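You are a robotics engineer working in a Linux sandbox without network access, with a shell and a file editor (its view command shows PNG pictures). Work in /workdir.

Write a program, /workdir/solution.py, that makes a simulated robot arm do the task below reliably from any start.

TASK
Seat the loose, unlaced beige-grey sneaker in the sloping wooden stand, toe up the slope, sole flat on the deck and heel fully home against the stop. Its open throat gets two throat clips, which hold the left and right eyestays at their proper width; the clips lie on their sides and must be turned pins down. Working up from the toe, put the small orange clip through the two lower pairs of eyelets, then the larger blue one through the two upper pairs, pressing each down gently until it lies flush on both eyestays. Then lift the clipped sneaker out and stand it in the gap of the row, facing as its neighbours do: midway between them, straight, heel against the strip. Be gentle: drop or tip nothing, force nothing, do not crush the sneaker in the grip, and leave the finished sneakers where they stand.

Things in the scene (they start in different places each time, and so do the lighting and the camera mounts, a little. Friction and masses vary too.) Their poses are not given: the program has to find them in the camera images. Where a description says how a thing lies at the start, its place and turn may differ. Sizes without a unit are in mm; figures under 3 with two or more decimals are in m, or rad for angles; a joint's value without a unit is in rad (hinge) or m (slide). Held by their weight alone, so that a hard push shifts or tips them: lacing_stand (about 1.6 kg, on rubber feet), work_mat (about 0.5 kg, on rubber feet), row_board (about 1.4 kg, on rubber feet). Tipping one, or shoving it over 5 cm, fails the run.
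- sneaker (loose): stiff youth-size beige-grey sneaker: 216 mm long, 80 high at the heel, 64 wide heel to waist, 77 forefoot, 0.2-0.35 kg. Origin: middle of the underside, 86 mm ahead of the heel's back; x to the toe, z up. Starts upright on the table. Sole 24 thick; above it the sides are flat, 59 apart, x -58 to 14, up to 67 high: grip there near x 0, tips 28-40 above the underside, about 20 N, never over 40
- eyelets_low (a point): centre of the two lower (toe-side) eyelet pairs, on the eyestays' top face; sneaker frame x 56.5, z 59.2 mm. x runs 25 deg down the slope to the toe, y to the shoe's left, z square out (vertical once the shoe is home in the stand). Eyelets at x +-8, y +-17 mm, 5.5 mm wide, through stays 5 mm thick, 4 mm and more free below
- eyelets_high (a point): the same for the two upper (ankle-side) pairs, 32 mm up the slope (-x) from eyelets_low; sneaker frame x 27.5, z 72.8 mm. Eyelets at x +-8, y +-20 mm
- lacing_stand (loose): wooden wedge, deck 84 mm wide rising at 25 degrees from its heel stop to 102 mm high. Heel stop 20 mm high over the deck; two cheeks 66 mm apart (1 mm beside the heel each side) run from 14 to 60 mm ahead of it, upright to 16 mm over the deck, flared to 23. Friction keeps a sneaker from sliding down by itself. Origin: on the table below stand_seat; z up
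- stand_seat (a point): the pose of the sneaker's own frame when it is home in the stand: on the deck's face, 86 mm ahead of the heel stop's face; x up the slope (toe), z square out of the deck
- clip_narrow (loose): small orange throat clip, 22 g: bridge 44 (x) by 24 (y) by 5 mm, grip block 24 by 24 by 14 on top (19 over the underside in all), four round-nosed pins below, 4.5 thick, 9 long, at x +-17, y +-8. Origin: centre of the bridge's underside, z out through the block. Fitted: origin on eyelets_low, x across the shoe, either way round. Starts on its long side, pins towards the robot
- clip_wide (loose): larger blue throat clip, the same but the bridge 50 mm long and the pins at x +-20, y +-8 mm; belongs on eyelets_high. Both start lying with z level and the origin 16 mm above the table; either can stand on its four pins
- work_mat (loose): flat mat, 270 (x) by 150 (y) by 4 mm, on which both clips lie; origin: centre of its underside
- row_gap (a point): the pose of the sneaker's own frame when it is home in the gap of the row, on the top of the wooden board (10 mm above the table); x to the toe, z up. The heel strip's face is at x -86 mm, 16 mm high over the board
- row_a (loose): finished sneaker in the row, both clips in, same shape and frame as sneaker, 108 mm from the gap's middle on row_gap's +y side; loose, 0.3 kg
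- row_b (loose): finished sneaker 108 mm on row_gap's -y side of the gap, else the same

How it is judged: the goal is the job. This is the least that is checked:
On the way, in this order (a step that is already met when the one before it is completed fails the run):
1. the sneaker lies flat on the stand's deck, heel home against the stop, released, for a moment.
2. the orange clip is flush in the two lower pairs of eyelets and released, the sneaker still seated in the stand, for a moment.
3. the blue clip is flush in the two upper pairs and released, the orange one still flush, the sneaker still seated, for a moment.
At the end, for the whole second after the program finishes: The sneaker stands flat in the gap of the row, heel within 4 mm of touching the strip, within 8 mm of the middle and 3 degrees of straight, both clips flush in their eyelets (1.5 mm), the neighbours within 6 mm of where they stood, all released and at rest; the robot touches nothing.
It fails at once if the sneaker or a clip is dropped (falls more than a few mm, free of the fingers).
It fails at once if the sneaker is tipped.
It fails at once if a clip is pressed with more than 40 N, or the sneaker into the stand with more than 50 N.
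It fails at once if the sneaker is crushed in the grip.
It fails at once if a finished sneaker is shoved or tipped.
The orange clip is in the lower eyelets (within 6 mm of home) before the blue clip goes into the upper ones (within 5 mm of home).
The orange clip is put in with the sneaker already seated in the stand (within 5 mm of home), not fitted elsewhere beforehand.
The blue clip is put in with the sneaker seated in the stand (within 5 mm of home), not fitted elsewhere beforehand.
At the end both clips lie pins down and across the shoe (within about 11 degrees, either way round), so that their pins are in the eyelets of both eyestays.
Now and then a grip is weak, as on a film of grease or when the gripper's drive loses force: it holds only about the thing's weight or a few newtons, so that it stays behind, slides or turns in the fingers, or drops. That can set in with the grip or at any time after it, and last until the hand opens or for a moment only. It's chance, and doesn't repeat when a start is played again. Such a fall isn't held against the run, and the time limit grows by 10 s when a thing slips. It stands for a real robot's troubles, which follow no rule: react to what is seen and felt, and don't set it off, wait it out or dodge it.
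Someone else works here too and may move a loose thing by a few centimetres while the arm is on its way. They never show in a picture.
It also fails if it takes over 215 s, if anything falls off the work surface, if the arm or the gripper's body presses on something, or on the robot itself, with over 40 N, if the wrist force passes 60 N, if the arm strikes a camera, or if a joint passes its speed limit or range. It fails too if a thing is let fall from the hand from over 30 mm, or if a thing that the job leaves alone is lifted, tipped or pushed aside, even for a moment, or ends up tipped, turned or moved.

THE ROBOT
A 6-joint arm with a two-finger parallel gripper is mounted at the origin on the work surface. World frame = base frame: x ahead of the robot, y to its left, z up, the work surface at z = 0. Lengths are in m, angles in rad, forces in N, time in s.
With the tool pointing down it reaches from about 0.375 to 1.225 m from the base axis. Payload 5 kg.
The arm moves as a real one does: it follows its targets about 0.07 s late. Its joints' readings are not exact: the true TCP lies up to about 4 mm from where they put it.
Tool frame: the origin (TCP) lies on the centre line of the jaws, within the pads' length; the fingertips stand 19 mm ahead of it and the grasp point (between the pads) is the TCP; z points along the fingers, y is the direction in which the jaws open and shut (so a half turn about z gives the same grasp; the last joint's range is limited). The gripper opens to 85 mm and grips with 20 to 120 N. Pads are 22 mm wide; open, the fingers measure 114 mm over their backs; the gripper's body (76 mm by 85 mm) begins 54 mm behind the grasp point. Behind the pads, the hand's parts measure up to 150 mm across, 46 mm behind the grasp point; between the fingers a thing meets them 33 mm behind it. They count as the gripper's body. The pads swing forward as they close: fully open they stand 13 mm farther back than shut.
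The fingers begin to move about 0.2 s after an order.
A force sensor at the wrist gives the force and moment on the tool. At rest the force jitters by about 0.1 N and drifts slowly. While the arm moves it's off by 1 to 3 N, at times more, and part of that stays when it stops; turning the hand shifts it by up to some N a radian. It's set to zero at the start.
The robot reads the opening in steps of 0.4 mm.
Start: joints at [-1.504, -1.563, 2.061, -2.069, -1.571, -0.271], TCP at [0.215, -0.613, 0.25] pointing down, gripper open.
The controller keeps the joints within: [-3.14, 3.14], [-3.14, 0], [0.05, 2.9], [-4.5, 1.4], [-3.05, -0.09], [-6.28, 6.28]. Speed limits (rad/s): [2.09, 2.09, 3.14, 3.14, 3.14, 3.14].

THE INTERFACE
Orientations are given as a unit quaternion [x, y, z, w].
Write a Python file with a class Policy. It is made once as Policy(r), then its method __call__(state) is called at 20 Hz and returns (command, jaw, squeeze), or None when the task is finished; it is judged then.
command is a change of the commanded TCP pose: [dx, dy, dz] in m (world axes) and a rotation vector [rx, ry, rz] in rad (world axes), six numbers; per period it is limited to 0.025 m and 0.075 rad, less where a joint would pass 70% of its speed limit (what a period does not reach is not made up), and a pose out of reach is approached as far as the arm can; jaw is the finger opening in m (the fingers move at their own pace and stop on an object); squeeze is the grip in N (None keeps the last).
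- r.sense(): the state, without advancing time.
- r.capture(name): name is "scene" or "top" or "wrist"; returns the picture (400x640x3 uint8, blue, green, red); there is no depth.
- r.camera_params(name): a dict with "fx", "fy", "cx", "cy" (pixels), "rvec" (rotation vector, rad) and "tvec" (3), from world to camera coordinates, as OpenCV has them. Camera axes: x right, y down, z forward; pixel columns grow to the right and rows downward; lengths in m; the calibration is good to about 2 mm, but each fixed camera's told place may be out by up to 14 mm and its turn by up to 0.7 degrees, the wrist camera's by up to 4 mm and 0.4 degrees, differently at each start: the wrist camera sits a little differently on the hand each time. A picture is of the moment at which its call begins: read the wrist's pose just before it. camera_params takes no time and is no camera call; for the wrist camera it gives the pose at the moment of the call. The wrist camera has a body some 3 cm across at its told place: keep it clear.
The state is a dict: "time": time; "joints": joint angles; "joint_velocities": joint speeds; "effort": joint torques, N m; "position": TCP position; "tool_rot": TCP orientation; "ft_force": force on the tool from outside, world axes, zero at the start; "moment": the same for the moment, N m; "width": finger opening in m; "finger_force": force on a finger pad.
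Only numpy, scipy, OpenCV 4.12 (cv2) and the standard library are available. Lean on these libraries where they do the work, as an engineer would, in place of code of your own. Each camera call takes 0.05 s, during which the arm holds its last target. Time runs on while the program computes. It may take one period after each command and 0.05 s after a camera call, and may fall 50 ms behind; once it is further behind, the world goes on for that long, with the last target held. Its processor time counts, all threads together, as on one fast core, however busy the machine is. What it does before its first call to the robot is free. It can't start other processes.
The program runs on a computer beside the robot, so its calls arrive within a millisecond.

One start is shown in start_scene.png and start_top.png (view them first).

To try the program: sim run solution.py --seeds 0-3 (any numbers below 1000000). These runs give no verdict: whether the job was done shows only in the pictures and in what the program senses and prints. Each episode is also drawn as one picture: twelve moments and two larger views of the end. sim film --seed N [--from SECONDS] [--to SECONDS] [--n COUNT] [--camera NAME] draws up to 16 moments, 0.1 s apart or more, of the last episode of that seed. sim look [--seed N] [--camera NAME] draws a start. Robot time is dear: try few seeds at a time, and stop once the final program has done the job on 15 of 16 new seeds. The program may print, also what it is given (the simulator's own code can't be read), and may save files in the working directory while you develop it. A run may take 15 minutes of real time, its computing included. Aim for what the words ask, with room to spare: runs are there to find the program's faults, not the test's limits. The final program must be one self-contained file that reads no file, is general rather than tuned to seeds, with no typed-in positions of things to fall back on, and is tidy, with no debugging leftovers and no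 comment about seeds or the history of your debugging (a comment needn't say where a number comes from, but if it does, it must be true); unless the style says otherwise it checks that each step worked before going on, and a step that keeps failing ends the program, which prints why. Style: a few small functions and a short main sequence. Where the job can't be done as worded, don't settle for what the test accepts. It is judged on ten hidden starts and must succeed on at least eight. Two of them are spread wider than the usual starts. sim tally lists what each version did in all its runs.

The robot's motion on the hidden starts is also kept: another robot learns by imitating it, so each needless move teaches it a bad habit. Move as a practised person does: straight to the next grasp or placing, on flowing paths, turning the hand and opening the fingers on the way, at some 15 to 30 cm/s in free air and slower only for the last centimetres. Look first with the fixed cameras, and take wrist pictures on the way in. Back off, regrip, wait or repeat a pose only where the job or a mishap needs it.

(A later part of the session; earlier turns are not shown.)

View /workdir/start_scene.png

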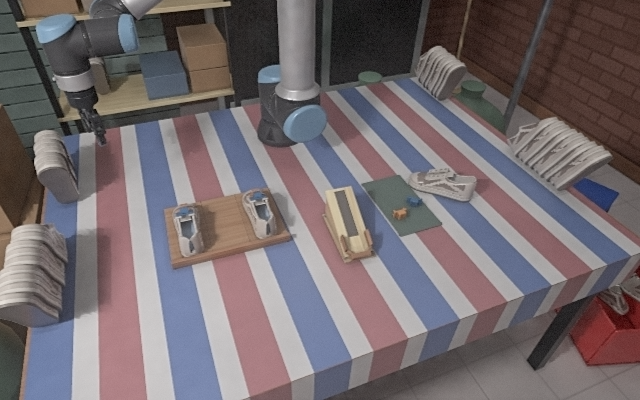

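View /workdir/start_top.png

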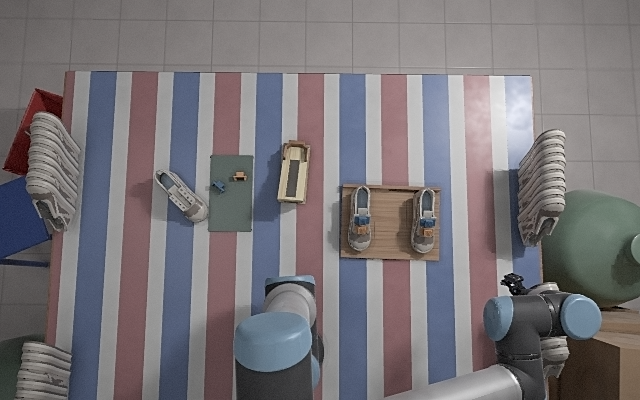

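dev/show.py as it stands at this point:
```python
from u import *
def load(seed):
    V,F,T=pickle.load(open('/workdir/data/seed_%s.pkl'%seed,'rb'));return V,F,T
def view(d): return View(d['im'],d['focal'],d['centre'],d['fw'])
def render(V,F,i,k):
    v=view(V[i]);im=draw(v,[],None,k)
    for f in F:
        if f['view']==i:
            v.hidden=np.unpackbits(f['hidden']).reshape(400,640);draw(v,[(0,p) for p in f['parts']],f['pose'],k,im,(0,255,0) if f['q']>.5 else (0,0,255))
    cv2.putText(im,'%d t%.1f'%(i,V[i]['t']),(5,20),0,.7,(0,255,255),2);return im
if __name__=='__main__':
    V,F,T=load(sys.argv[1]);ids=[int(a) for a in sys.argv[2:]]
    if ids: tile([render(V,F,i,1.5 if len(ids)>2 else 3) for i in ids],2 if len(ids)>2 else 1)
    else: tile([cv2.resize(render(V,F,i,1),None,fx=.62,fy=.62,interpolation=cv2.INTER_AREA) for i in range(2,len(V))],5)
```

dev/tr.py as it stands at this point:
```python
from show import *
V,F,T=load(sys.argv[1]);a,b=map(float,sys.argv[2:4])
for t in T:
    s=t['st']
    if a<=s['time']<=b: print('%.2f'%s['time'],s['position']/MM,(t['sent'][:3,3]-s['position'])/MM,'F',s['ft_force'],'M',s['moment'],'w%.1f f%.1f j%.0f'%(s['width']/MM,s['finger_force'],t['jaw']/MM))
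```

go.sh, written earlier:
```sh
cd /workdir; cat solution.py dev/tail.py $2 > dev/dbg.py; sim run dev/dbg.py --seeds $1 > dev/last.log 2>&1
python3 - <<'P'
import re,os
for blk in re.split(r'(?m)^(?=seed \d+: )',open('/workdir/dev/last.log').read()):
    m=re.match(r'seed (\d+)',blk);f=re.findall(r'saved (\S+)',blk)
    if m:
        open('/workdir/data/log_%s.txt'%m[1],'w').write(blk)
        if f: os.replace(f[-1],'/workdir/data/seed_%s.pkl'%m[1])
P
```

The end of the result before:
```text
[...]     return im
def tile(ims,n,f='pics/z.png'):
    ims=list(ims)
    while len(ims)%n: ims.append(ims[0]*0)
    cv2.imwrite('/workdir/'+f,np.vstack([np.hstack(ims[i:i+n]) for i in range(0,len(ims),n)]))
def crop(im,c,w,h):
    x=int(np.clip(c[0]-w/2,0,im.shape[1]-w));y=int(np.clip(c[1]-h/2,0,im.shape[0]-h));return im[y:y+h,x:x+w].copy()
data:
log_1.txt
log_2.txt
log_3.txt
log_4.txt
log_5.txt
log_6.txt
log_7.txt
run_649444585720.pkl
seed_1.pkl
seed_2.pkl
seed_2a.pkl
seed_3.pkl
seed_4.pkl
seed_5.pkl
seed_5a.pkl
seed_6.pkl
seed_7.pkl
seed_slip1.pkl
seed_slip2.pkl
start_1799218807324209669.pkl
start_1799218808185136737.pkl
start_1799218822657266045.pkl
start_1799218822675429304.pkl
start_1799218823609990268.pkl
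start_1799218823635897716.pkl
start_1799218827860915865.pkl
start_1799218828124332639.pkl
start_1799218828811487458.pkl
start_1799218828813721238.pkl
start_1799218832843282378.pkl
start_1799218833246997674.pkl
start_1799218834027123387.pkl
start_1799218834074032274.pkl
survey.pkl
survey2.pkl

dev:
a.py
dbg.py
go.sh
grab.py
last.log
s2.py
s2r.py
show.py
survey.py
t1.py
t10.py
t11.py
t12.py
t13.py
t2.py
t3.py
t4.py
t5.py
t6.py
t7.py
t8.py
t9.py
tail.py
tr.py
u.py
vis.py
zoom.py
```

```bash
cd /workdir && tail -n 14 solution.py; bash dev/go.sh 2,5; cat dev/last.log
```

```text
        except Stuck as stuck:
            print(f"Giving up: {stuck}")
        self.arm.watch_grip = False
        yield from self.arm.tick(len(SMOOTHING))


class Policy:
    def __init__(self, r):
        self.job = Job(r)
        self.commands = self.job.run()

    def __call__(self, state):
        self.job.arm.state = state
        return next(self.commands, None)
seed 2: ran (47.92 s, 0.37 s of it while the program computed)
  peaks (forces smoothed over 0.04 s; joint_speed as a share of its limit): {'wrist_N': 40.9, 'joint_speed': 0.58}; upsets: ['sneaker was moved 19 mm at 4.6 s']
  printed:
    4.87  track sneaker v2 s1.00 q0.65 [-10.5  -2.8  -0.4] [-0.1  0.  -3.6] z-0.4 36ms
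    5.32  track sneaker v3 s1.00 q0.94 [-0.   1.1 -0.1] [0.1 0.1 0.3] z-0.5 35ms
    6.57  grip w58.8 f29.6 off [-0.1 -0.  -0.1] [ 0. -0. -0.] F [-0.6 -0.2  1.5] q [ 0.4 -1.3  2.2 -2.5 -1.6  3.1]
    7.07  held sneaker v4 s1.00 q0.84 [-0.4  0.3  1.4] [ 0.   0.5 -0.1] 11ms
    8.67  held sneaker v5 s1.00 q0.87 [-0.1  0.2  0.2] [ 0.1  0.1 -0.1] 12ms
    8.67  track stand v5 s0.93 q0.97 [ 8.9  4.1 -3.4] [-0.   0.1  0.3] z50.7 31ms
    9.02  held sneaker v6 s0.93 q0.88 [-0.   0.2  0.1] [ 0.1 -0.  -0.1] 11ms
    9.02  track stand v6 s0.87 q0.97 [-0.3 -0.   0.3] [0.1 0.  0.1] z50.8 27ms
    9.52  held sneaker v7 s0.87 q0.87 [0.  0.2 0.1] [ 0.1 -0.  -0.1] 8ms
    11.17  press (-1, 0, 0) True moved [-4.8  0.   0. ] F [3.1 0.  0.7] lag [-0.5  0.   0.1]
    11.52  press (0, 0, -1) True moved [-0.2  0.  -2.1] F [ 8.6 -0.3  7. ] lag [-0.2  0.  -0.2]
    12.37  track sneaker v8 s1.00 q0.91 [ 0.9 -0.6 -2.6] [0.1 0.3 0.2] z50.2 35ms
    13.87  see orange clip v9 s1.00 q0.81 [ -2.2   0.8 -14.7] [-0.  -3.9  0. ] z16.8 35ms
    14.42  see orange clip v10 s1.00 q0.74 [-0.9 -0.4 -0.7] [0.  0.1 0. ] z16.4 35ms
    15.62  grip w22.5 f39.2 off [ 0.  -0.  -0.2] [-0. -0.  0.] F [-0.2 -0.1  2.3] q [ 0.1 -1.   1.7 -1.6 -1.5  3.2]
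    15.87  held orange clip v11 s1.00 q0.77 [-0.   0.   0.2] [-0.1 -0.1  0.1] 8ms
    18.22  held orange clip v12 s1.00 q0.83 [0.3 0.6 0.3] [ 0.6 -0.2 -0. ] 4ms
    18.22  track sneaker v12 s1.00 q0.96 [-0.   0.7 -0.4] [ 0.2 -0.1  0.2] z49.8 35ms
    18.52  held orange clip v13 s1.00 q0.85 [0.2 0.5 0.3] [ 0.2 -0.2 -0. ] 7ms
    18.52  track sneaker v13 s1.00 q0.94 [-0.6 -0.1 -0.1] [ 0.   0.  -0.1] z49.5 31ms
    20.67  press (0, 0, -1) True moved [  0.    0.  -10.9] F [-0.2 -0.3  7.3] lag [-0.   0.  -0.6]
    20.67  held orange clip v14 s1.00 q0.85 [ 0.1 -0.8 -0.3] [-0.1 -0.1 -0.1] 4ms
    23.22  see blue clip v15 s1.00 q0.81 [  5.8  -0.4 -10.9] [-0.  -5.5 -0. ] z15.6 35ms
    23.77  see blue clip v16 s1.00 q0.90 [-0.8  0.4 -0.6] [-0.  -0.1  0. ] z16.0 35ms
    24.97  grip w22.5 f39.9 off [ 0.  -0.  -0.2] [ 0. -0.  0.] F [-0.5  0.8  3.5] q [ 0.3 -1.2  2.1 -1.7 -1.8  2.8]
    25.22  held blue clip v17 s1.00 q0.79 [-0.1 -1.  -0.2] [-1.6  0.   0. ] 8ms
    27.07  held blue clip v18 s1.00 q0.86 [-0.   1.6  0.7] [0.9 0.  0.1] 3ms
    27.07  track sneaker v18 s0.99 q0.91 [0.4 0.1 0.6] [-0.1 -0.2  0.1] z50.2 31ms
    27.37  held blue clip v19 s0.99 q0.86 [-0.   1.3  0.3] [2.1 0.  0.1] 3ms
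    27.37  track sneaker v19 s0.90 q0.89 [-0.1 -0.2 -0.7] [ 0.  -0.  -0.1] z49.6 31ms
    29.72  press (0, 0, -1) True moved [ -0.1  -0.6 -11.3] F [-1.  -2.5  8.1] lag [ 0.   0.2 -0.5]
    29.72  held blue clip v20 s0.90 q0.92 [0.1 0.5 0.3] [ 0.7 -0.1 -0. ] 4ms
    32.92  track sneaker v21 s1.00 q0.81 [ 0.1 -0.7 -0.3] [-0.1  0.1 -0.2] z49.3 31ms
    33.32  track sneaker v22 s1.00 q0.91 [ 0.2  0.2 -0.7] [ 0.1 -0.   0.2] z48.8 32ms
    34.57  grip w58.8 f28.9 off [-0.  -0.  -0.1] [ 0. -0. -0.] F [-1.   0.3  2.3] q [-0.4 -1.5  2.3 -1.9 -1.7  2.9]
    34.97  held sneaker v23 s1.00 q0.93 [-0.6 -0.1  1.9] [-0.2  0.6  0.1] 11ms
    36.37  held sneaker v24 s1.00 q0.73 [ 2.5 -0.1 -1.5] [-0.1 -1.5  0.1] 7ms
    36.4 s: the sneaker has slipped in the fingers
    36.82  held sneaker v25 s1.00 q0.85 [-1.4  0.5  0.7] [ 0.2  1.3 -0.2] 8ms
    38.1 s: the hand has run into something
    saved /workdir/data/run_839662391192.pkl
    39.37  held sneaker v26 s1.00 q0.59 [-0.6  0.1 -1. ] [-0.   1.  -0.1] 11ms
    39.37  track row v26 s1.00 q0.82 [10.4  3.1  1.7] [-0.2 -0.2 -0.1] z11.7 44ms
    39.67  held sneaker v27 s1.00 q0.86 [-3.3 -0.1 -0.4] [-0.   3.5  0.1] 56ms
    39.7 s: the sneaker has slipped in the fingers
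    40.12  held sneaker v28 s1.00 q0.89 [-0.1  0.2  0.3] [ 0.1  0.1 -0. ] 3ms
    41.2 s: the hand has run into something
    42.47  held sneaker v29 s1.00 q0.60 [-0.6  0.1 -0.9] [ 0.  1. -0.] 12ms
    42.47  track row v29 s1.00 q0.84 [10.4  3.2  1.8] [-0.2 -0.2 -0.1] z11.8 43ms
    42.77  held sneaker v30 s1.00 q0.59 [-1.  -0.1 -1. ] [-0.1  1.3  0.1] 8ms
    42.77  track row v30 s0.97 q0.89 [-0.1 -0.1 -1.4] [-0.1  0.1 -0. ] z10.4 39ms
    43.22  held sneaker v31 s0.97 q0.63 [-0.4 -0.1 -1.1] [-0.   0.8  0.1] 8ms
    44.57  press (-1, 0, 0) True moved [-1.5 -0.  -0.2] F [ 3.2  0.7 -0.9] lag [-0.5  0.   0.1]
    45.32  press (0, 0, -1) True moved [-0.8  0.2 -5.8] F [ 2.8 -1.8  9.5] lag [ 0.1 -0.1 -0.8]
    46.17  track sneaker v32 s1.00 q0.87 [-0.6  0.3  2. ] [ 0.3 -0.2 -0.1] z10.6 27ms
    saved /workdir/data/run_852024235355.pkl
seed 5: ran (42.06 s, 0.36 s of it while the program computed)
  peaks (forces smoothed over 0.04 s; joint_speed as a share of its limit): {'wrist_N': 10.53, 'joint_speed': 0.51}
  printed:
    5.31  track sneaker v2 s1.00 q0.85 [-8.3 -5.   0.2] [-0.  -0.   3.5] z0.2 35ms
    5.71  track sneaker v3 s1.00 q0.94 [ 0.2 -0.2  0.1] [0.  0.1 0. ] z0.4 32ms
    6.96  grip w58.8 f29.0 off [-0.  -0.1 -0.1] [ 0. -0.  0.] F [0.4 0.1 1.8] q [ 0.6 -1.3  2.2 -2.5 -1.6  1.9]
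    7.46  held sneaker v4 s1.00 q0.94 [-0.1  0.5  0.2] [ 0.3  0.1 -0.2] 11ms
    9.36  held sneaker v5 s1.00 q0.76 [-0.1  0.  -0.4] [-0. -0. -0.] 7ms
    9.36  track stand v5 s0.90 q0.95 [ 4.7 -0.2 -2.4] [0.6 0.1 1.4] z49.8 36ms
    9.66  held sneaker v6 s0.90 q0.77 [-0.2 -0.  -0.3] [-0.1  0.1 -0. ] 8ms
    9.66  track stand v6 s0.87 q0.80 [-0.4 -0.7  0.8] [ 0. -0.  0.] z50.4 31ms
    10.16  held sneaker v7 s0.87 q0.77 [-0.1  0.  -0.3] [-0.1  0.1 -0. ] 12ms
    11.86  press (-1, 0, 0) True moved [-5.2  0.  -0. ] F [5.  0.6 1. ] lag [-0.6 -0.   0.2]
    12.21  press (0, 0, -1) True moved [-0.1 -0.2 -1. ] F [ 6.4 -1.4  6.1] lag [-0.1  0.1 -0.2]
    13.06  track sneaker v8 s1.00 q0.92 [ 0.9  2.1 -1.7] [-0.7  0.1 -0.5] z51.5 39ms
    13.91  see orange clip v9 s1.00 q0.81 [ 4.9 -0.  -3.5] [-0. -5.  0.] z16.0 36ms
    14.41  see orange clip v10 s1.00 q0.75 [0.  0.6 0. ] [-0.  -0.2  0. ] z16.6 35ms
    15.61  grip w22.5 f39.3 off [ 0.  -0.  -0.1] [-0. -0.  0.] F [ 2.7 -1.5  0.9] q [ 0.  -1.   1.7 -1.6 -1.5  3.2]
    15.91  held orange clip v11 s1.00 q0.82 [-0.2  0.1 -0.1] [-0.6  0.   0. ] 8ms
    18.26  held orange clip v12 s1.00 q0.91 [ 0.3 -0.  -0.3] [1.5 0.2 0. ] 4ms
    18.26  track sneaker v12 s1.00 q0.85 [ 0.1 -0.  -0.8] [-0.3 -0.1  0.2] z50.8 35ms
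    18.56  held orange clip v13 s1.00 q0.88 [0.2 0.4 0. ] [0.6 0.1 0.1] 7ms
    18.56  track sneaker v13 s1.00 q0.87 [-0.1 -0.2 -0. ] [-0.2 -0.1  0. ] z50.8 35ms
    20.66  press (0, 0, -1) True moved [ -0.    0.1 -10.4] F [-0.6  0.5  7.6] lag [ 0.  -0.1 -0.5]
    20.66  held orange clip v14 s1.00 q0.91 [ 0.3 -1.2 -0.5] [-0.5  0.1  0. ] 4ms
    23.31  see blue clip v15 s1.00 q0.78 [4.9 0.7 0.7] [-0.1 -2.8  0. ] z16.7 36ms
    23.81  see blue clip v16 s1.00 q0.75 [ 0.3 -0.4 -0.4] [-0.  -0.3 -0. ] z16.3 36ms
    25.01  grip w22.5 f39.6 off [-0.  -0.  -0.1] [ 0. -0.  0.] F [2.2 0.9 1.3] q [ 0.2 -1.1  1.9 -1.7 -1.8  2.9]
    25.26  held blue clip v17 s1.00 q0.88 [ 0.2 -0.1  0. ] [-1.4  0.   0.1] 7ms
    27.26  held blue clip v18 s1.00 q0.79 [-0.1  0.6  0.2] [ 0.9 -0.   0.1] 4ms
    27.26  track sneaker v18 s1.00 q0.81 [ 0.5  0.9 -1. ] [1.  0.  0.8] z50.0 35ms
    27.56  held blue clip v19 s1.00 q0.81 [-0.1  0.5  0.2] [0.8 0.  0.1] 4ms
    27.56  track sneaker v19 s0.89 q0.89 [-0.2  0.1  0.3] [ 0.2 -0.   0.4] z50.2 31ms
    29.56  press (0, 0, -1) True moved [ 0.   0.6 -9.5] F [-0.1  2.8  5.9] lag [-0.  -0.3 -0.5]
    29.56  held blue clip v20 s0.89 q0.81 [-0.2  0.5  0.3] [-0.2  0.2 -0.1] 8ms
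    32.76  track sneaker v21 s1.00 q0.77 [-0.  -0.5  2.3] [ 0.1 -0.  -0.4] z52.3 23ms
    33.16  track sneaker v22 s1.00 q0.71 [ 0.   0.  -0.3] [-0.1  0.1 -0.2] z52.1 28ms
    34.41  grip w59.6 f26.1 off [-0.1  0.  -0.3] [-0. -0. -0.] F [ 2.3 -1.5  4.1] q [-0.2 -1.4  2.2 -1.9 -1.6  3.2]
    34.81  held sneaker v23 s1.00 q0.71 [-0.8  0.3  0. ] [-0.4  0.9 -0.2] 7ms
    36.51  held sneaker v24 s1.00 q0.65 [ 0.3 -0.7 -0.1] [-0.8 -0.   0.1] 8ms
    36.51  track row v24 s0.37 q0.84 None 39ms
    36.71  held sneaker v25 s0.37 q0.66 [ 0.3 -0.3 -0.1] [-0.5 -0.   0.1] 7ms
    36.71  track row v25 s0.69 q0.81 [-2.   1.8  0.7] [-0.1 -0.1  0.7] z10.7 39ms
    37.01  held sneaker v26 s0.69 q0.82 [ 0.4  0.1 -0.2] [-0.6 -0.1 -0.2] 7ms
    37.01  track row v26 s0.80 q0.77 [ 0.2 -0.  -0.1] [ 0.1 -0.1  0.1] z10.6 39ms
    37.46  held sneaker v27 s0.80 q0.79 [ 0.4  0.1 -0.2] [-0.5 -0.1 -0.1] 7ms
    39.16  press (-1, 0, 0) True moved [-5.  -0.  -0.1] F [4.7 0.1 1.2] lag [-0.7  0.2  0.3]
    39.46  press (0, 0, -1) True moved [ 0.1  0.1 -1.7] F [10.1  0.5  6.4] lag [-0.5  0.1  0. ]
    40.31  track sneaker v28 s1.00 q0.88 [ 0.6 -2.8 -1.4] [0.  0.3 0.3] z11.2 31ms
    saved /workdir/data/run_841667733402.pkl
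seed 2 drawn, picture: /workdir/pics/film_31_2.png
seed 5 drawn, picture: /workdir/pics/film_31_5.png
2 run
```

```bash
cd /workdir/dev && python3 show.py 2 23 24 25 26 27 31 && python3 tr.py 2 36.2 38.6
```

View /workdir/pics/z.png

```text
36.22 [ 607.07 -275.77  210.39] [  7.84 -27.87  -5.78] F [ 0.41  0.59 -1.41] M [-0.09 -0.37  0.02] w58.8 f28.4 j47
36.27 [ 610.71 -287.88  208.87] [  7.18 -27.73  -9.17] F [-2.61  0.62 -1.75] M [-0.06 -0.32  0.01] w58.8 f28.4 j47
36.32 [ 614.05 -299.92  205.74] [  6.43 -27.04 -11.2 ] F [-1.41  1.67 -0.17] M [-0.04 -0.28  0.02] w58.8 f28.4 j47
36.37 [ 617.06 -311.82  201.3 ] [  5.47 -24.9  -11.28] F [ 0.18  1.09 -1.52] M [-0.09 -0.26  0.02] w58.8 f28.4 j47
36.47 [ 620.15 -327.28  193.9 ] [  3.83 -16.76  -7.25] F [-1.29  2.51 -2.28] M [ 0.54 -0.09 -0.01] w58.8 f28.4 j47
36.52 [ 621.86 -334.01  191.04] [  2.98 -14.64  -6.51] F [-1.15  0.   -2.76] M [-0.01 -0.17  0.03] w58.8 f28.4 j47
36.57 [ 623.34 -341.32  187.66] [ 1.91 -9.61 -4.17] F [-0.91 -1.05 -2.7 ] M [-0.28 -0.16  0.03] w58.8 f28.4 j47
36.62 [ 624.26 -346.73  185.01] [ 1.13 -4.96 -1.86] F [-1.3  -1.72 -3.43] M [-0.3  -0.13  0.02] w58.8 f28.4 j47
36.67 [ 624.76 -349.9   183.46] [ 0.65 -1.91 -0.37] F [-0.74 -1.59 -2.5 ] M [-0.23 -0.11  0.03] w58.8 f28.4 j47
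36.72 [ 625.01 -351.31  182.81] [ 0.4  -0.51  0.28] F [-0.95 -0.65 -3.  ] M [-0.12 -0.1   0.01] w58.8 f28.4 j47
36.77 [ 625.14 -351.73  182.66] [ 0.27 -0.08  0.42] F [-1.1  -0.13 -2.52] M [-0.05 -0.09  0.01] w58.8 f28.4 j47
36.82 [ 625.2  -351.79  182.7 ] [ 0.22 -0.03  0.18] F [-0.83  0.18 -2.54] M [ 0.01 -0.09  0.02] w58.8 f28.4 j47
36.92 [ 625.26 -351.74  182.8 ] [ 0.21 -0.08 -0.86] F [-0.91  0.09 -2.31] M [ 0.   -0.08  0.02] w58.8 f28.4 j47
36.97 [ 625.3  -351.73  182.65] [ 0.27 -0.1  -2.98] F [-1.1   0.49 -1.99] M [ 0.02 -0.08  0.02] w58.8 f28.4 j47
37.02 [ 625.41 -351.75  181.95] [ 0.35 -0.1  -6.27] F [-0.9   0.21 -1.39] M [ 0.   -0.08  0.01] w58.8 f28.4 j47
37.07 [ 625.58 -351.8   180.15] [  0.44  -0.08 -10.2 ] F [-0.12  0.77 -1.29] M [ 0.01 -0.07  0.01] w58.8 f28.4 j47
37.12 [ 625.81 -351.85  176.79] [  0.54  -0.07 -13.88] F [ 0.    0.08 -0.97] M [ 0.   -0.08  0.02] w58.8 f28.4 j47
37.17 [ 626.06 -351.93  171.71] [  0.65  -0.02 -16.59] F [-0.76 -0.06 -2.01] M [ 0.01 -0.08  0.02] w58.8 f28.4 j47
37.22 [ 626.34 -351.97  165.15] [  0.73  -0.03 -18.02] F [-1.14 -0.38 -2.96] M [ 0.   -0.08  0.02] w58.8 f28.4 j47
37.27 [ 626.63 -351.97  157.57] [  0.81  -0.07 -18.43] F [-0.33 -0.41 -2.19] M [ 0.   -0.08  0.01] w58.8 f28.4 j47
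37.32 [ 626.92 -351.94  149.52] [  0.9   -0.14 -18.38] F [-0.23  0.5  -2.26] M [ 0.01 -0.07  0.02] w58.8 f28.4 j47
37.37 [ 627.24 -351.95  141.49] [  0.94  -0.17 -18.34] F [-1.68  1.86 -1.77] M [ 0.   -0.08  0.  ] w58.8 f28.4 j47
37.42 [ 627.59 -351.98  133.46] [  0.96  -0.18 -18.29] F [-2.09  0.17 -2.43] M [ 0.01 -0.08  0.  ] w58.8 f28.4 j47
37.47 [ 627.96 -352.01  125.45] [  0.97  -0.19 -18.28] F [-0.6  -0.82 -3.36] M [ 0.01 -0.09  0.  ] w58.8 f28.4 j47
37.52 [ 628.32 -352.04  117.45] [  0.96  -0.2  -18.07] F [-1.26  0.69 -1.93] M [ 0.   -0.08  0.01] w58.8 f28.4 j47
37.57 [ 628.69 -352.1   109.47] [  0.92  -0.18 -17.22] F [-1.36 -1.07 -2.55] M [ 0.01 -0.07  0.02] w58.8 f28.4 j47
37.62 [ 629.02 -352.1   101.65] [  0.85  -0.21 -15.4 ] F [-0.63  0.55 -1.74] M [-0.   -0.09  0.03] w58.8 f28.4 j47
37.67 [ 629.3  -352.11   94.33] [  0.77  -0.22 -12.7 ] F [-1.19  0.09 -2.59] M [-0.   -0.07  0.02] w58.8 f28.4 j47
37.72 [ 629.53 -352.1    88.  ] [ 0.64 -0.24 -9.71] F [-1.7  -0.28 -4.21] M [-0.01 -0.08  0.01] w58.8 f28.4 j47
37.77 [ 629.68 -352.07   82.83] [ 0.53 -0.27 -6.96] F [-0.31  0.15 -3.53] M [-0.   -0.07  0.01] w58.8 f28.4 j47
37.82 [ 629.8  -352.07   78.99] [ 0.43 -0.28 -5.11] F [-0.32 -0.   -3.48] M [-0.   -0.09  0.01] w58.8 f28.4 j47
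37.87 [ 629.88 -352.09   76.21] [ 0.34 -0.25 -4.3 ] F [-0.75 -0.35 -2.48] M [ 0.   -0.07  0.01] w58.8 f28.4 j47
37.92 [ 629.97 -352.14   74.11] [ 0.26 -0.21 -4.16] F [-2.61  0.44  3.  ] M [ 0.14 -0.16  0.01] w58.8 f29.0 j47
37.97 [ 630.25 -352.36   72.49] [-0.02  0.02 -4.41] F [-2.06  0.46  5.23] M [ 0.04 -0.17  0.02] w58.8 f29.2 j47
38.02 [ 630.37 -352.49   70.75] [-0.14  0.15 -4.26] F [-2.11 -0.29  4.85] M [ 0.05 -0.1   0.02] w58.8 f29.2 j47
38.07 [ 630.38 -352.52   68.94] [-0.15  0.17 -3.66] F [-2.74 -0.07  4.59] M [ 0.04 -0.03  0.03] w58.8 f29.3 j47
38.12 [ 630.88 -353.     68.14] [-0.24  0.12  0.96] F [-10.58   5.28  41.94] M [1.65 2.3  0.07] w58.8 f33.6 j47
38.17 [ 631.49 -353.68   68.31] [-0.85  0.81  0.79] F [-7.93  3.66 32.7 ] M [1.3  1.68 0.07] w58.8 f32.9 j47
38.22 [ 631.17 -353.45   69.07] [-0.53  0.57  0.03] F [-1.47 -0.12 -1.17] M [ 0.03 -0.08  0.01] w58.8 f28.8 j47
38.27 [ 630.77 -353.06   69.24] [-0.13  0.18 -0.14] F [-1.51 -0.29 -2.43] M [ 0.03 -0.04  0.01] w58.8 f28.5 j47
38.32 [ 630.62 -352.9    69.15] [ 0.02  0.02 -0.05] F [-1.49 -0.07 -1.83] M [-0.   -0.11  0.01] w58.8 f28.6 j47
38.37 [ 630.59 -352.86   69.09] [ 0.05 -0.02  0.01] F [-1.05 -0.19 -1.35] M [-0.06 -0.14 -0.01] w58.8 f28.6 j47
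38.42 [ 630.58 -352.85   69.06] [ 0.05 -0.03  0.04] F [-1.18 -0.3  -1.09] M [-0.05 -0.1   0.01] w58.8 f28.7 j47
38.47 [ 630.58 -352.86   69.06] [ 0.06 -0.02  0.05] F [-1.39 -0.28 -0.97] M [-0.03 -0.09 -0.01] w58.8 f28.7 j47
38.52 [ 630.58 -352.85   69.06] [ 0.06 -0.03  0.13] F [-1.51 -0.26 -0.76] M [-0.03 -0.06  0.01] w58.8 f28.7 j47
38.57 [ 630.58 -352.85   69.06] [ 0.06 -0.03  0.55] F [-1.31 -0.24 -0.99] M [-0.04 -0.09 -0.01] w58.8 f28.7 j47
```

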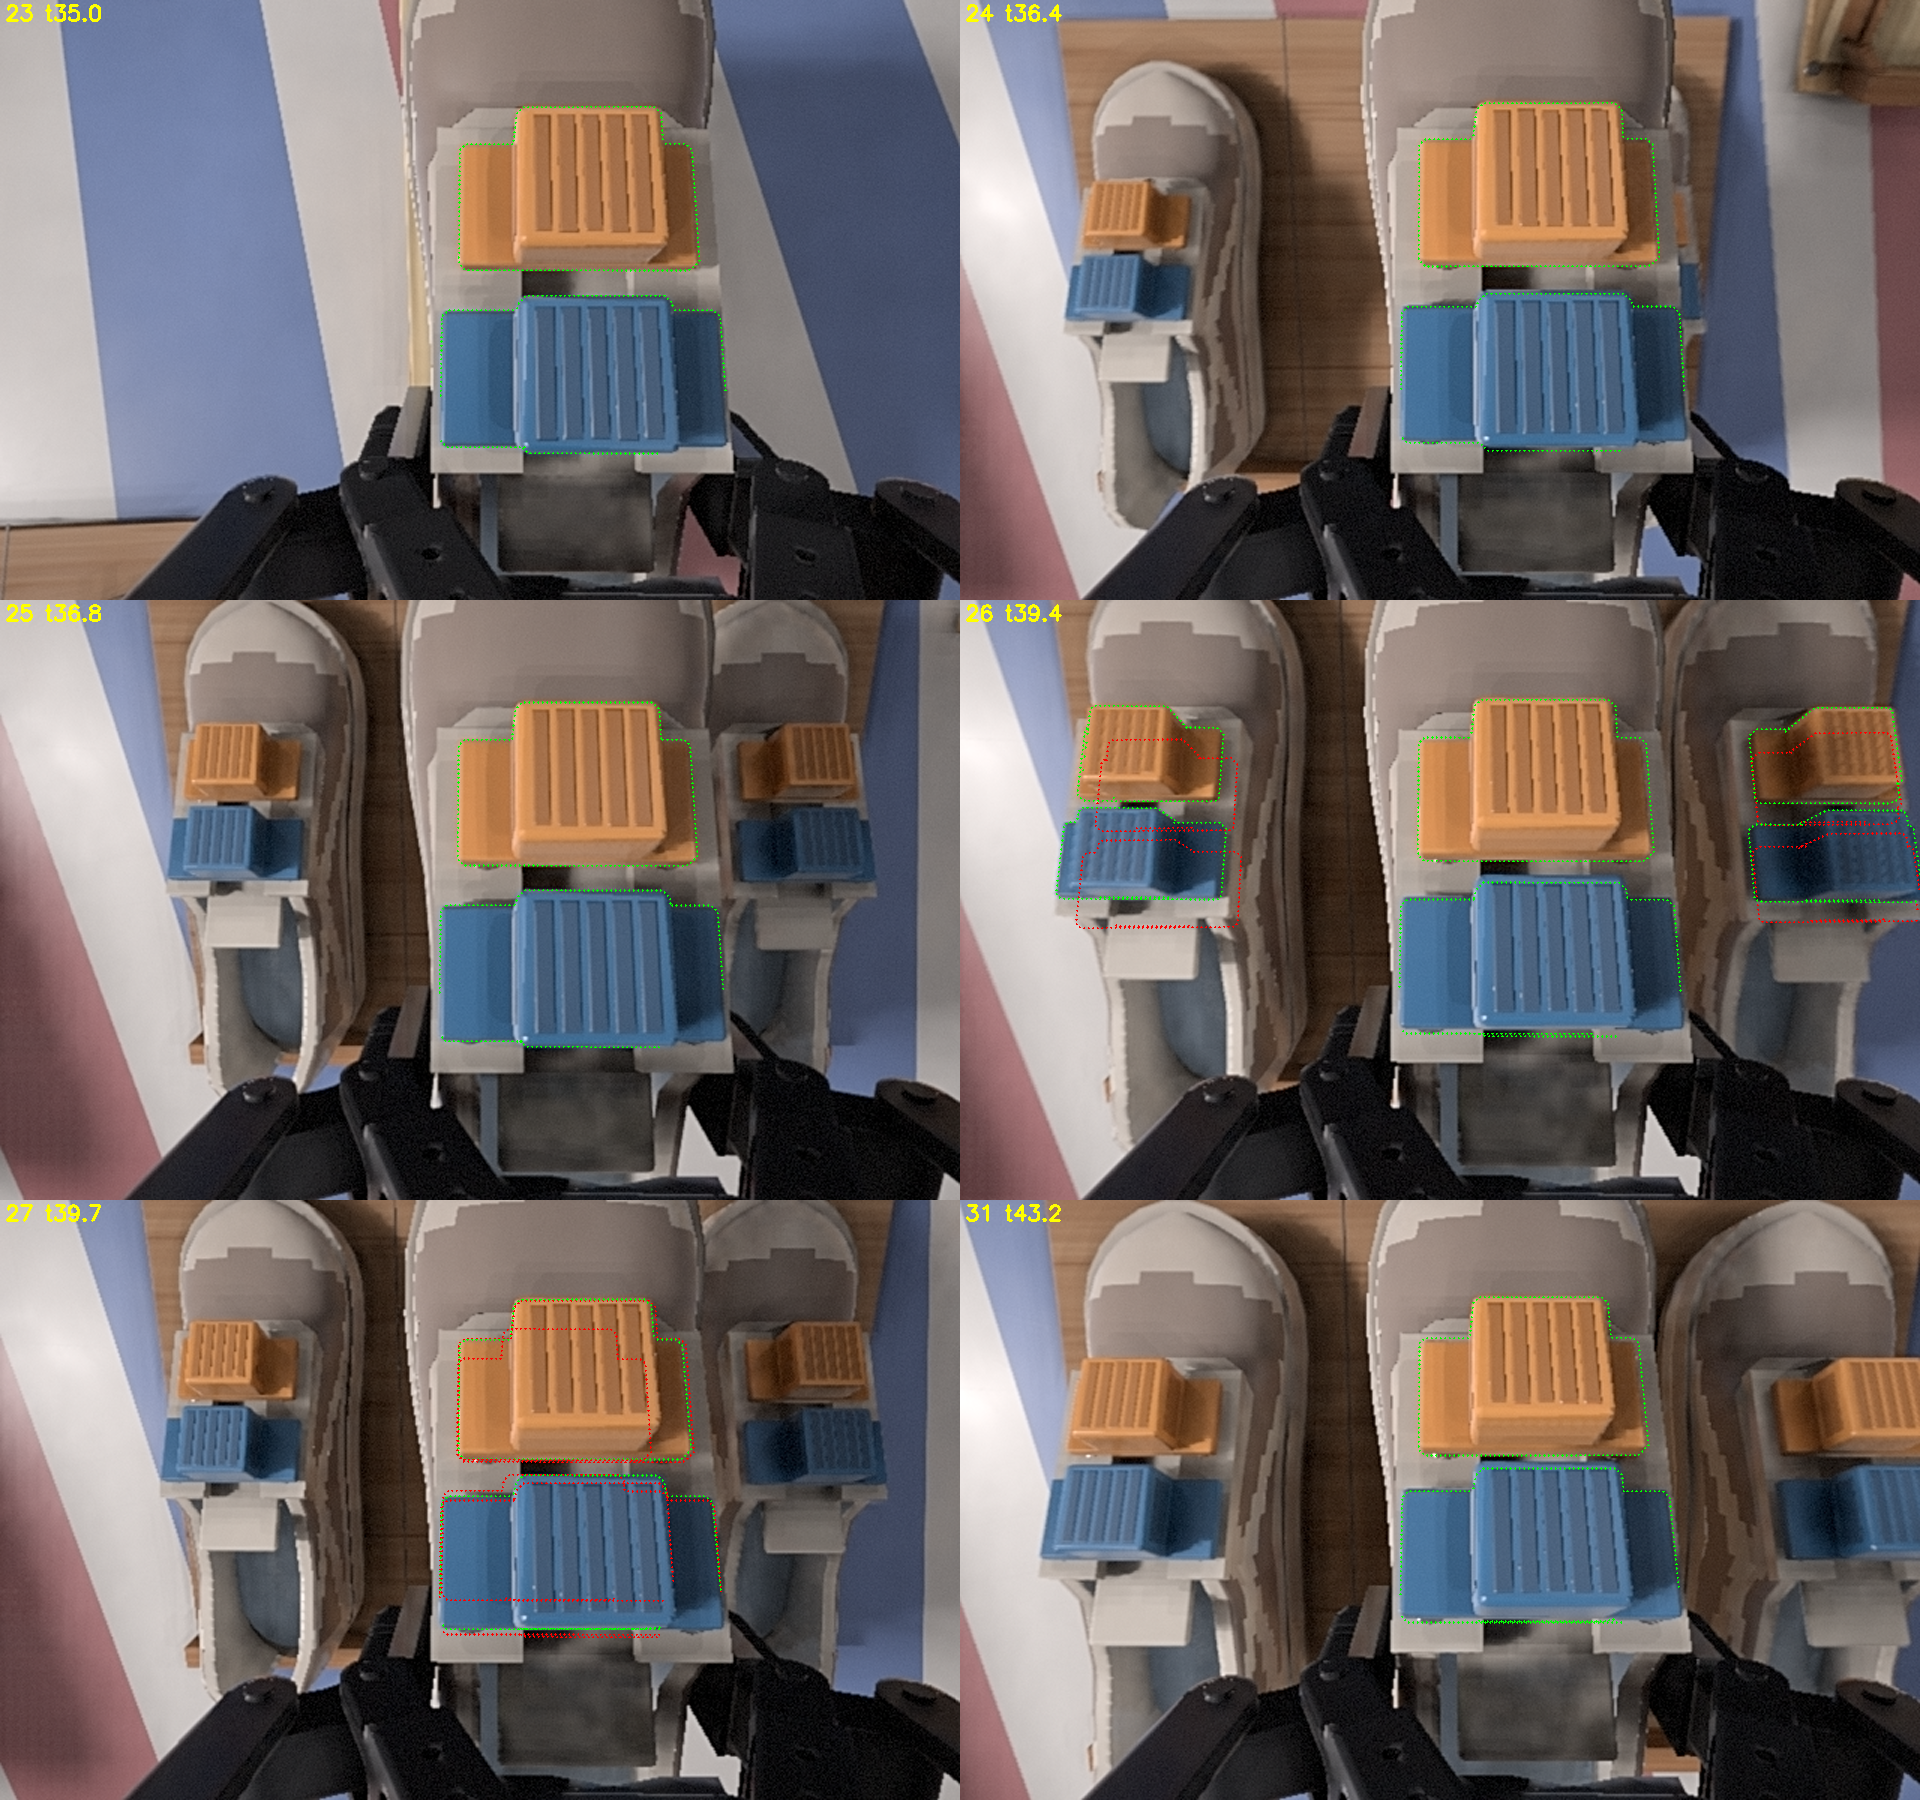

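```bash
cd /workdir/dev && cat > tr2.py <<'E'
from show import *
V,F,T=load(sys.argv[1]);a,b=map(float,sys.argv[2:4])
T=[t for t in T if a<=t['st']['time']<=b];h0=hand(T[0]['st'])@FLIP;f0=T[0]['st']['ft_force'];m0=T[0]['st']['moment'];R=h0[:3,:3].T
for t in T:
    s=t['st']
    print('%.2f'%s['time'],R@(s['position']-h0[:3,3])/MM,R@(t['sent'][:3,3]-h0[:3,3])/MM,'F',R@(s['ft_force']-f0),'M',R@(s['moment']-m0),'w%.1f f%.1f j%.0f'%(s['width']/MM,s['finger_force'],t['jaw']/MM))
E
python3 tr2.py 5 11.1 12.7; echo; python3 tr2.py 5 38.5 39.9; echo; python3 tr2.py 2 10.5 12.0
```

```text
11.11 [0. 0. 0.] [-0.07 -0.02  0.15] F [0. 0. 0.] M [0. 0. 0.] w58.8 f28.6 j47
11.16 [-0.01 -0.01 -0.01] [-0.52 -0.02  0.15] F [-0.2  -0.12 -0.04] M [ 0.01  0.   -0.02] w58.8 f28.6 j47
11.21 [-0.06 -0.01  0.01] [-0.94 -0.01  0.15] F [0.   0.07 0.02] M [ 0.01 -0.04 -0.01] w58.8 f28.6 j47
11.26 [-0.34 -0.01  0.02] [-1.34 -0.01  0.15] F [ 0.13 -0.17 -0.08] M [ 0.01 -0.01 -0.02] w58.8 f28.5 j47
11.31 [-0.75  0.    0.02] [-1.76 -0.01  0.15] F [-0.02 -0.2  -0.13] M [ 0.  0. -0.] w58.8 f28.5 j47
11.36 [-1.17  0.    0.04] [-2.19 -0.01  0.16] F [-0.08 -0.13 -0.12] M [ 0.01 -0.01  0.  ] w58.8 f28.6 j47
11.41 [-1.58  0.01  0.03] [-2.6  -0.01  0.16] F [ 0.09 -0.16  0.2 ] M [ 0.   -0.01 -0.02] w58.8 f28.6 j47
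11.46 [-2.02  0.01  0.04] [-2.99 -0.01  0.16] F [ 0.17  0.05 -0.07] M [-0.   -0.   -0.01] w58.8 f28.6 j47
11.51 [-2.42  0.01  0.03] [-3.41 -0.01  0.16] F [ 0.02 -0.09 -0.25] M [ 0.01 -0.   -0.  ] w58.8 f28.6 j47
11.56 [-2.83  0.    0.05] [-3.81 -0.    0.16] F [ 0.08  0.01 -0.07] M [ 0.01 -0.02 -0.01] w58.8 f28.6 j47
11.61 [-3.22 -0.    0.03] [-4.26 -0.    0.16] F [-0.17 -0.34  0.22] M [ 0.   -0.02 -0.02] w58.8 f28.6 j47
11.66 [-3.64  0.    0.04] [-4.64 -0.    0.16] F [0.25 0.05 0.18] M [ 0.01 -0.01 -0.01] w58.8 f28.6 j47
11.71 [-4.07  0.    0.04] [-5.04  0.    0.17] F [0.11 0.19 0.03] M [ 0.01 -0.03 -0.02] w58.8 f28.6 j47
11.76 [-4.48  0.01  0.05] [-5.43  0.    0.17] F [ 0.22  0.2  -0.23] M [ 0.   -0.03 -0.01] w58.8 f28.6 j47
11.81 [-4.87  0.    0.04] [-5.82  0.    0.17] F [ 0.2   0.44 -0.43] M [ 0.01 -0.03 -0.01] w58.8 f28.6 j47
11.86 [-5.18  0.01 -0.01] [-5.79  0.01 -0.2 ] F [4.83 0.41 0.99] M [-0.   -1.33 -0.02] w58.8 f28.6 j47
11.91 [-5.35  0.   -0.17] [-5.71  0.02 -0.47] F [7.65 0.34 2.31] M [-0.07 -2.2  -0.01] w58.8 f28.7 j47
11.96 [-5.39 -0.03 -0.4 ] [-5.62  0.01 -0.64] F [ 8.27 -0.84  3.7 ] M [-0.33 -2.27  0.06] w58.8 f29.0 j47
12.01 [-5.38 -0.06 -0.62] [-5.55 -0.01 -0.78] F [ 7.75 -1.37  4.42] M [-0.47 -2.07  0.07] w58.8 f29.1 j47
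12.06 [-5.36 -0.1  -0.73] [-5.47 -0.02 -0.91] F [ 7.34 -1.51  4.96] M [-0.54 -1.93  0.06] w58.8 f29.1 j47
12.11 [-5.33 -0.13 -0.82] [-5.41 -0.04 -1.05] F [ 6.78 -1.57  5.58] M [-0.57 -1.82  0.06] w58.8 f29.2 j47
12.16 [-5.3  -0.16 -0.9 ] [-5.35 -0.06 -1.18] F [ 6.7  -1.32  5.73] M [-0.61 -1.71  0.08] w58.8 f29.2 j47
12.21 [-5.28 -0.18 -0.97] [-5.28 -0.18 -0.97] F [ 6.21 -1.52  6.02] M [-0.68 -1.6   0.08] w58.8 f29.3 j85
12.26 [-5.26 -0.22 -1.01] [-5.28 -0.18 -0.97] F [ 5.86 -1.57  5.8 ] M [-0.67 -1.4   0.08] w58.8 f29.3 j85
12.31 [-5.22 -0.25 -0.94] [-5.28 -0.18 -0.97] F [ 4.71 -0.45  4.97] M [-0.26 -1.22  0.03] w58.8 f29.2 j85
12.36 [-5.22 -0.24 -0.88] [-5.28 -0.18 -0.97] F [ 4.75 -0.2   4.4 ] M [-0.24 -1.19  0.01] w58.8 f29.2 j85
12.41 [-5.21 -0.24 -0.88] [-5.28 -0.18 -0.97] F [ 4.8  -0.14  4.71] M [-0.28 -1.2   0.02] w58.8 f29.2 j85
12.46 [-5.24 -0.19 -0.96] [-5.28 -0.18 -0.97] F [ 0.96 -0.04  1.79] M [ 0.  -0.3  0. ] w64.6 f0.0 j85
12.51 [-5.27 -0.18 -0.96] [-5.28 -0.18 -0.97] F [1.17 0.12 1.65] M [-0.01 -0.31 -0.01] w71.4 f0.0 j85
12.56 [-5.27 -0.18 -0.97] [-5.28 -0.18 -0.76] F [ 0.85 -0.05  1.61] M [-0.01 -0.32 -0.02] w78.3 f0.0 j85
12.61 [-5.28 -0.18 -0.95] [-5.28 -0.19  0.18] F [ 0.86 -0.2   1.65] M [-0.01 -0.32 -0.02] w84.0 f0.0 j85
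12.66 [-5.23 -0.18 -0.77] [-5.28 -0.21  2.46] F [0.89 0.2  1.57] M [-0.   -0.31 -0.02] w84.8 f0.0 j85

38.51 [0. 0. 0.] [-0.95  0.13  0.21] F [0. 0. 0.] M [0. 0. 0.] w59.6 f27.4 j47
38.56 [-0.27 -0.01 -0.  ] [-1.37  0.13  0.22] F [-0.1   0.48 -0.03] M [-0.01  0.03 -0.  ] w59.6 f27.4 j47
38.61 [-0.68  0.    0.03] [-1.82  0.13  0.22] F [-0.56  0.37 -0.28] M [-0.    0.02 -0.  ] w59.6 f27.4 j47
38.66 [-1.1   0.02  0.04] [-2.22  0.14  0.23] F [-0.03 -0.15  0.22] M [ 0.01  0.02 -0.01] w59.6 f27.4 j47
38.71 [-1.53  0.01  0.04] [-2.64  0.14  0.24] F [-0.13 -0.06 -0.25] M [ 0.    0.03 -0.01] w59.6 f27.4 j47
38.76 [-1.95  0.02  0.05] [-3.02  0.14  0.24] F [ 0.09  0.07 -0.05] M [-0.01  0.04  0.02] w59.6 f27.4 j47
38.81 [-2.37  0.02  0.06] [-3.43  0.14  0.25] F [-0.05 -0.16 -0.22] M [-0.01  0.03 -0.  ] w59.6 f27.4 j47
38.86 [-2.76  0.02  0.06] [-3.81  0.14  0.25] F [ 0.08  0.14 -0.18] M [-0.01  0.03 -0.  ] w59.6 f27.4 j47
38.91 [-3.16  0.02  0.06] [-4.22  0.15  0.26] F [-0.04  0.01  0.15] M [-0.02  0.04 -0.01] w59.6 f27.4 j47
38.96 [-3.55  0.02  0.06] [-4.64  0.15  0.26] F [-0.12 -0.25 -0.23] M [-0.01  0.03  0.01] w59.6 f27.4 j47
39.01 [-3.96  0.03  0.09] [-5.07  0.15  0.27] F [-0.25 -0.41  0.21] M [-0.01  0.02  0.  ] w59.6 f27.4 j47
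39.06 [-4.36  0.03  0.08] [-5.5   0.15  0.28] F [-0.19 -0.01 -0.17] M [-0.01  0.04 -0.  ] w59.6 f27.4 j47
39.11 [-4.73  0.01  0.05] [-5.63  0.16  0.28] F [2.49 0.09 0.89] M [-0.02 -0.77  0.01] w59.6 f27.5 j47
39.16 [-4.97 -0.03 -0.04] [-5.61  0.15 -0.08] F [4.41 0.03 1.22] M [-0.05 -1.31  0.03] w59.6 f27.5 j47
39.21 [-5.08 -0.06 -0.14] [-5.57  0.14 -0.42] F [ 5.53 -0.19  1.59] M [-0.04 -1.6   0.02] w59.6 f27.5 j47
39.26 [-5.08 -0.07 -0.38] [-5.54  0.14 -0.76] F [4.81 0.03 1.44] M [-0.01 -1.57  0.01] w59.6 f27.5 j47
39.31 [-5.06 -0.07 -0.71] [-5.51  0.13 -1.13] F [ 4.72 -0.15  1.24] M [ 0.   -1.45 -0.  ] w59.6 f27.5 j47
39.36 [-5.03 -0.06 -1.05] [-5.48  0.13 -1.5 ] F [ 4.68 -0.29  1.07] M [ 0.01 -1.39  0.  ] w59.6 f27.5 j47
39.41 [-4.98 -0.04 -1.39] [-5.41  0.13 -1.69] F [7.07 0.25 3.47] M [ 0.16 -2.   -0.04] w59.6 f27.4 j47
39.46 [-4.89  0.04 -1.7 ] [-4.89  0.04 -1.7 ] F [9.8  0.49 6.36] M [ 0.24 -2.67 -0.06] w59.6 f27.1 j85
39.51 [-4.76  0.07 -1.9 ] [-4.89  0.04 -1.7 ] F [9.08 0.12 7.26] M [ 0.26 -2.47 -0.06] w59.6 f26.8 j85
39.56 [-4.63  0.07 -1.88] [-4.89  0.04 -1.7 ] F [4.23 0.83 3.93] M [ 0.49 -1.16 -0.06] w59.6 f26.8 j85
39.61 [-4.63  0.08 -1.82] [-4.89  0.04 -1.7 ] F [3.43 0.75 3.06] M [ 0.42 -0.96 -0.06] w59.6 f26.9 j85
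39.66 [-4.63  0.08 -1.82] [-4.89  0.04 -1.7 ] F [3.37 0.82 2.58] M [ 0.44 -0.96 -0.05] w59.6 f26.9 j85
39.71 [-4.74  0.02 -1.8 ] [-4.89  0.04 -1.7 ] F [-0.28 -0.26  2.81] M [ 0.   -0.01 -0.  ] w65.3 f0.0 j85
39.76 [-4.85  0.05 -1.73] [-4.89  0.04 -1.7 ] F [-0.29 -0.17  2.5 ] M [ 0.02 -0.01 -0.01] w72.2 f0.0 j85
39.81 [-4.88  0.04 -1.71] [-4.89  0.04 -1.5 ] F [-0.03 -0.15  2.51] M [ 0.   -0.02 -0.01] w78.7 f0.0 j85
39.86 [-4.88  0.05 -1.68] [-4.89  0.04 -0.55] F [-0.07 -0.13  2.67] M [ 0.   -0.02  0.01] w84.4 f0.0 j85

10.52 [0. 0. 0.] [-0.52  0.03  0.16] F [0. 0. 0.] M [0. 0. 0.] w58.8 f29.2 j47
10.57 [-0.06 -0.    0.03] [-0.93  0.03  0.16] F [ 0.27 -0.06  0.  ] M [ 0.   -0.03  0.01] w58.8 f29.2 j47
10.62 [-0.34 -0.04  0.04] [-1.35  0.03  0.17] F [ 0.14 -0.01  0.08] M [ 0.01 -0.   -0.  ] w58.8 f29.2 j47
10.67 [-0.74 -0.02  0.05] [-1.8   0.03  0.17] F [-0.11 -0.15 -0.16] M [ 0.  0. -0.] w58.8 f29.2 j47
10.72 [-1.16 -0.01  0.05] [-2.24  0.04  0.18] F [ 0.1  -0.48  0.11] M [0.01 0.01 0.01] w58.8 f29.2 j47
10.77 [-1.61  0.01  0.06] [-2.68  0.04  0.18] F [0.05 0.09 0.12] M [ 0.01  0.01 -0.01] w58.8 f29.2 j47
10.82 [-2.05  0.01  0.06] [-3.12  0.04  0.18] F [0.07 0.21 0.34] M [ 0.  0. -0.] w58.8 f29.2 j47
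10.87 [-2.5   0.01  0.06] [-3.53  0.04  0.19] F [0.27 0.2  0.05] M [0.01 0.01 0.  ] w58.8 f29.2 j47
10.92 [-2.93  0.01  0.06] [-3.91  0.04  0.19] F [0.46 0.17 0.38] M [0.01 0.01 0.01] w58.8 f29.2 j47
10.97 [-3.35  0.01  0.07] [-4.3   0.04  0.19] F [ 0.42 -0.21 -0.03] M [ 0.    0.02 -0.01] w58.8 f29.2 j47
11.02 [-3.74  0.01  0.08] [-4.68  0.04  0.2 ] F [0.49 0.1  0.09] M [ 0.    0.01 -0.  ] w58.8 f29.2 j47
11.07 [-4.13  0.02  0.08] [-5.03  0.04  0.2 ] F [0.65 0.3  0.16] M [0.   0.01 0.  ] w58.8 f29.2 j47
11.12 [-4.5   0.02  0.07] [-5.38  0.04  0.2 ] F [ 0.65 -0.01 -0.06] M [0.   0.01 0.  ] w58.8 f29.2 j47
11.17 [-4.84  0.02  0.06] [-5.38  0.04 -0.19] F [3.1  0.   0.66] M [ 0.02 -0.74  0.01] w58.8 f29.2 j47
11.22 [-5.04  0.01 -0.05] [-5.35  0.04 -0.55] F [ 4.59 -0.24  1.19] M [ 0.01 -1.18  0.  ] w58.8 f29.2 j47
11.27 [-5.12  0.01 -0.34] [-5.34  0.05 -0.92] F [4.25 0.11 0.99] M [ 0.02 -1.16  0.  ] w58.8 f29.2 j47
11.32 [-5.11  0.02 -0.7 ] [-5.31  0.05 -1.29] F [ 4.38 -0.06  1.03] M [ 0.02 -1.1  -0.01] w58.8 f29.2 j47
11.37 [-5.1   0.03 -1.07] [-5.3   0.05 -1.67] F [3.71 0.4  0.93] M [ 0.03 -1.    0.01] w58.8 f29.2 j47
11.42 [-5.09  0.03 -1.43] [-5.29  0.05 -2.04] F [ 3.42 -0.19  1.05] M [ 0.01 -0.97  0.  ] w58.8 f29.2 j47
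11.47 [-5.08  0.02 -1.79] [-5.25  0.05 -2.21] F [ 6.   -0.02  3.65] M [-0.01 -1.46  0.01] w58.8 f29.5 j47
11.52 [-5.09  0.04 -2.01] [-5.09  0.04 -2.01] F [ 8.69 -0.38  6.91] M [-0.1  -2.06  0.03] w58.8 f29.9 j85
11.57 [-5.07  0.05 -2.1 ] [-5.09  0.04 -2.01] F [ 8.85 -0.36  7.33] M [-0.12 -1.97  0.04] w58.8 f30.0 j85
11.62 [-5.03  0.04 -2.01] [-5.09  0.04 -2.01] F [ 5.28 -0.57  4.97] M [-0.09 -1.14  0.06] w58.8 f29.9 j85
11.67 [-5.02  0.04 -1.96] [-5.09  0.04 -2.01] F [ 5.05 -0.29  4.51] M [-0.08 -1.05  0.04] w58.8 f29.8 j85
11.72 [-5.02  0.04 -1.96] [-5.09  0.04 -2.01] F [ 4.86 -0.35  4.58] M [-0.08 -1.02  0.04] w58.8 f29.8 j85
11.77 [-5.05  0.04 -1.98] [-5.09  0.04 -2.01] F [ 1.36 -0.14  2.21] M [-0.   -0.31 -0.01] w64.6 f0.0 j85
11.82 [-5.08  0.04 -1.99] [-5.09  0.04 -2.01] F [1.18 0.13 2.24] M [ 0.   -0.31  0.01] w71.4 f0.0 j85
11.87 [-5.07  0.04 -2.01] [-5.09  0.04 -1.81] F [ 1.02 -0.15  2.18] M [-0.01 -0.29 -0.  ] w78.3 f0.0 j85
11.92 [-5.08  0.04 -1.99] [-5.09  0.04 -0.86] F [ 1.49 -0.12  2.25] M [-0.01 -0.29  0.01] w84.0 f0.0 j85
11.97 [-5.03  0.02 -1.83] [-5.09  0.03  1.41] F [ 1.38 -0.19  1.92] M [-0.01 -0.31  0.01] w84.8 f0.0 j85
```

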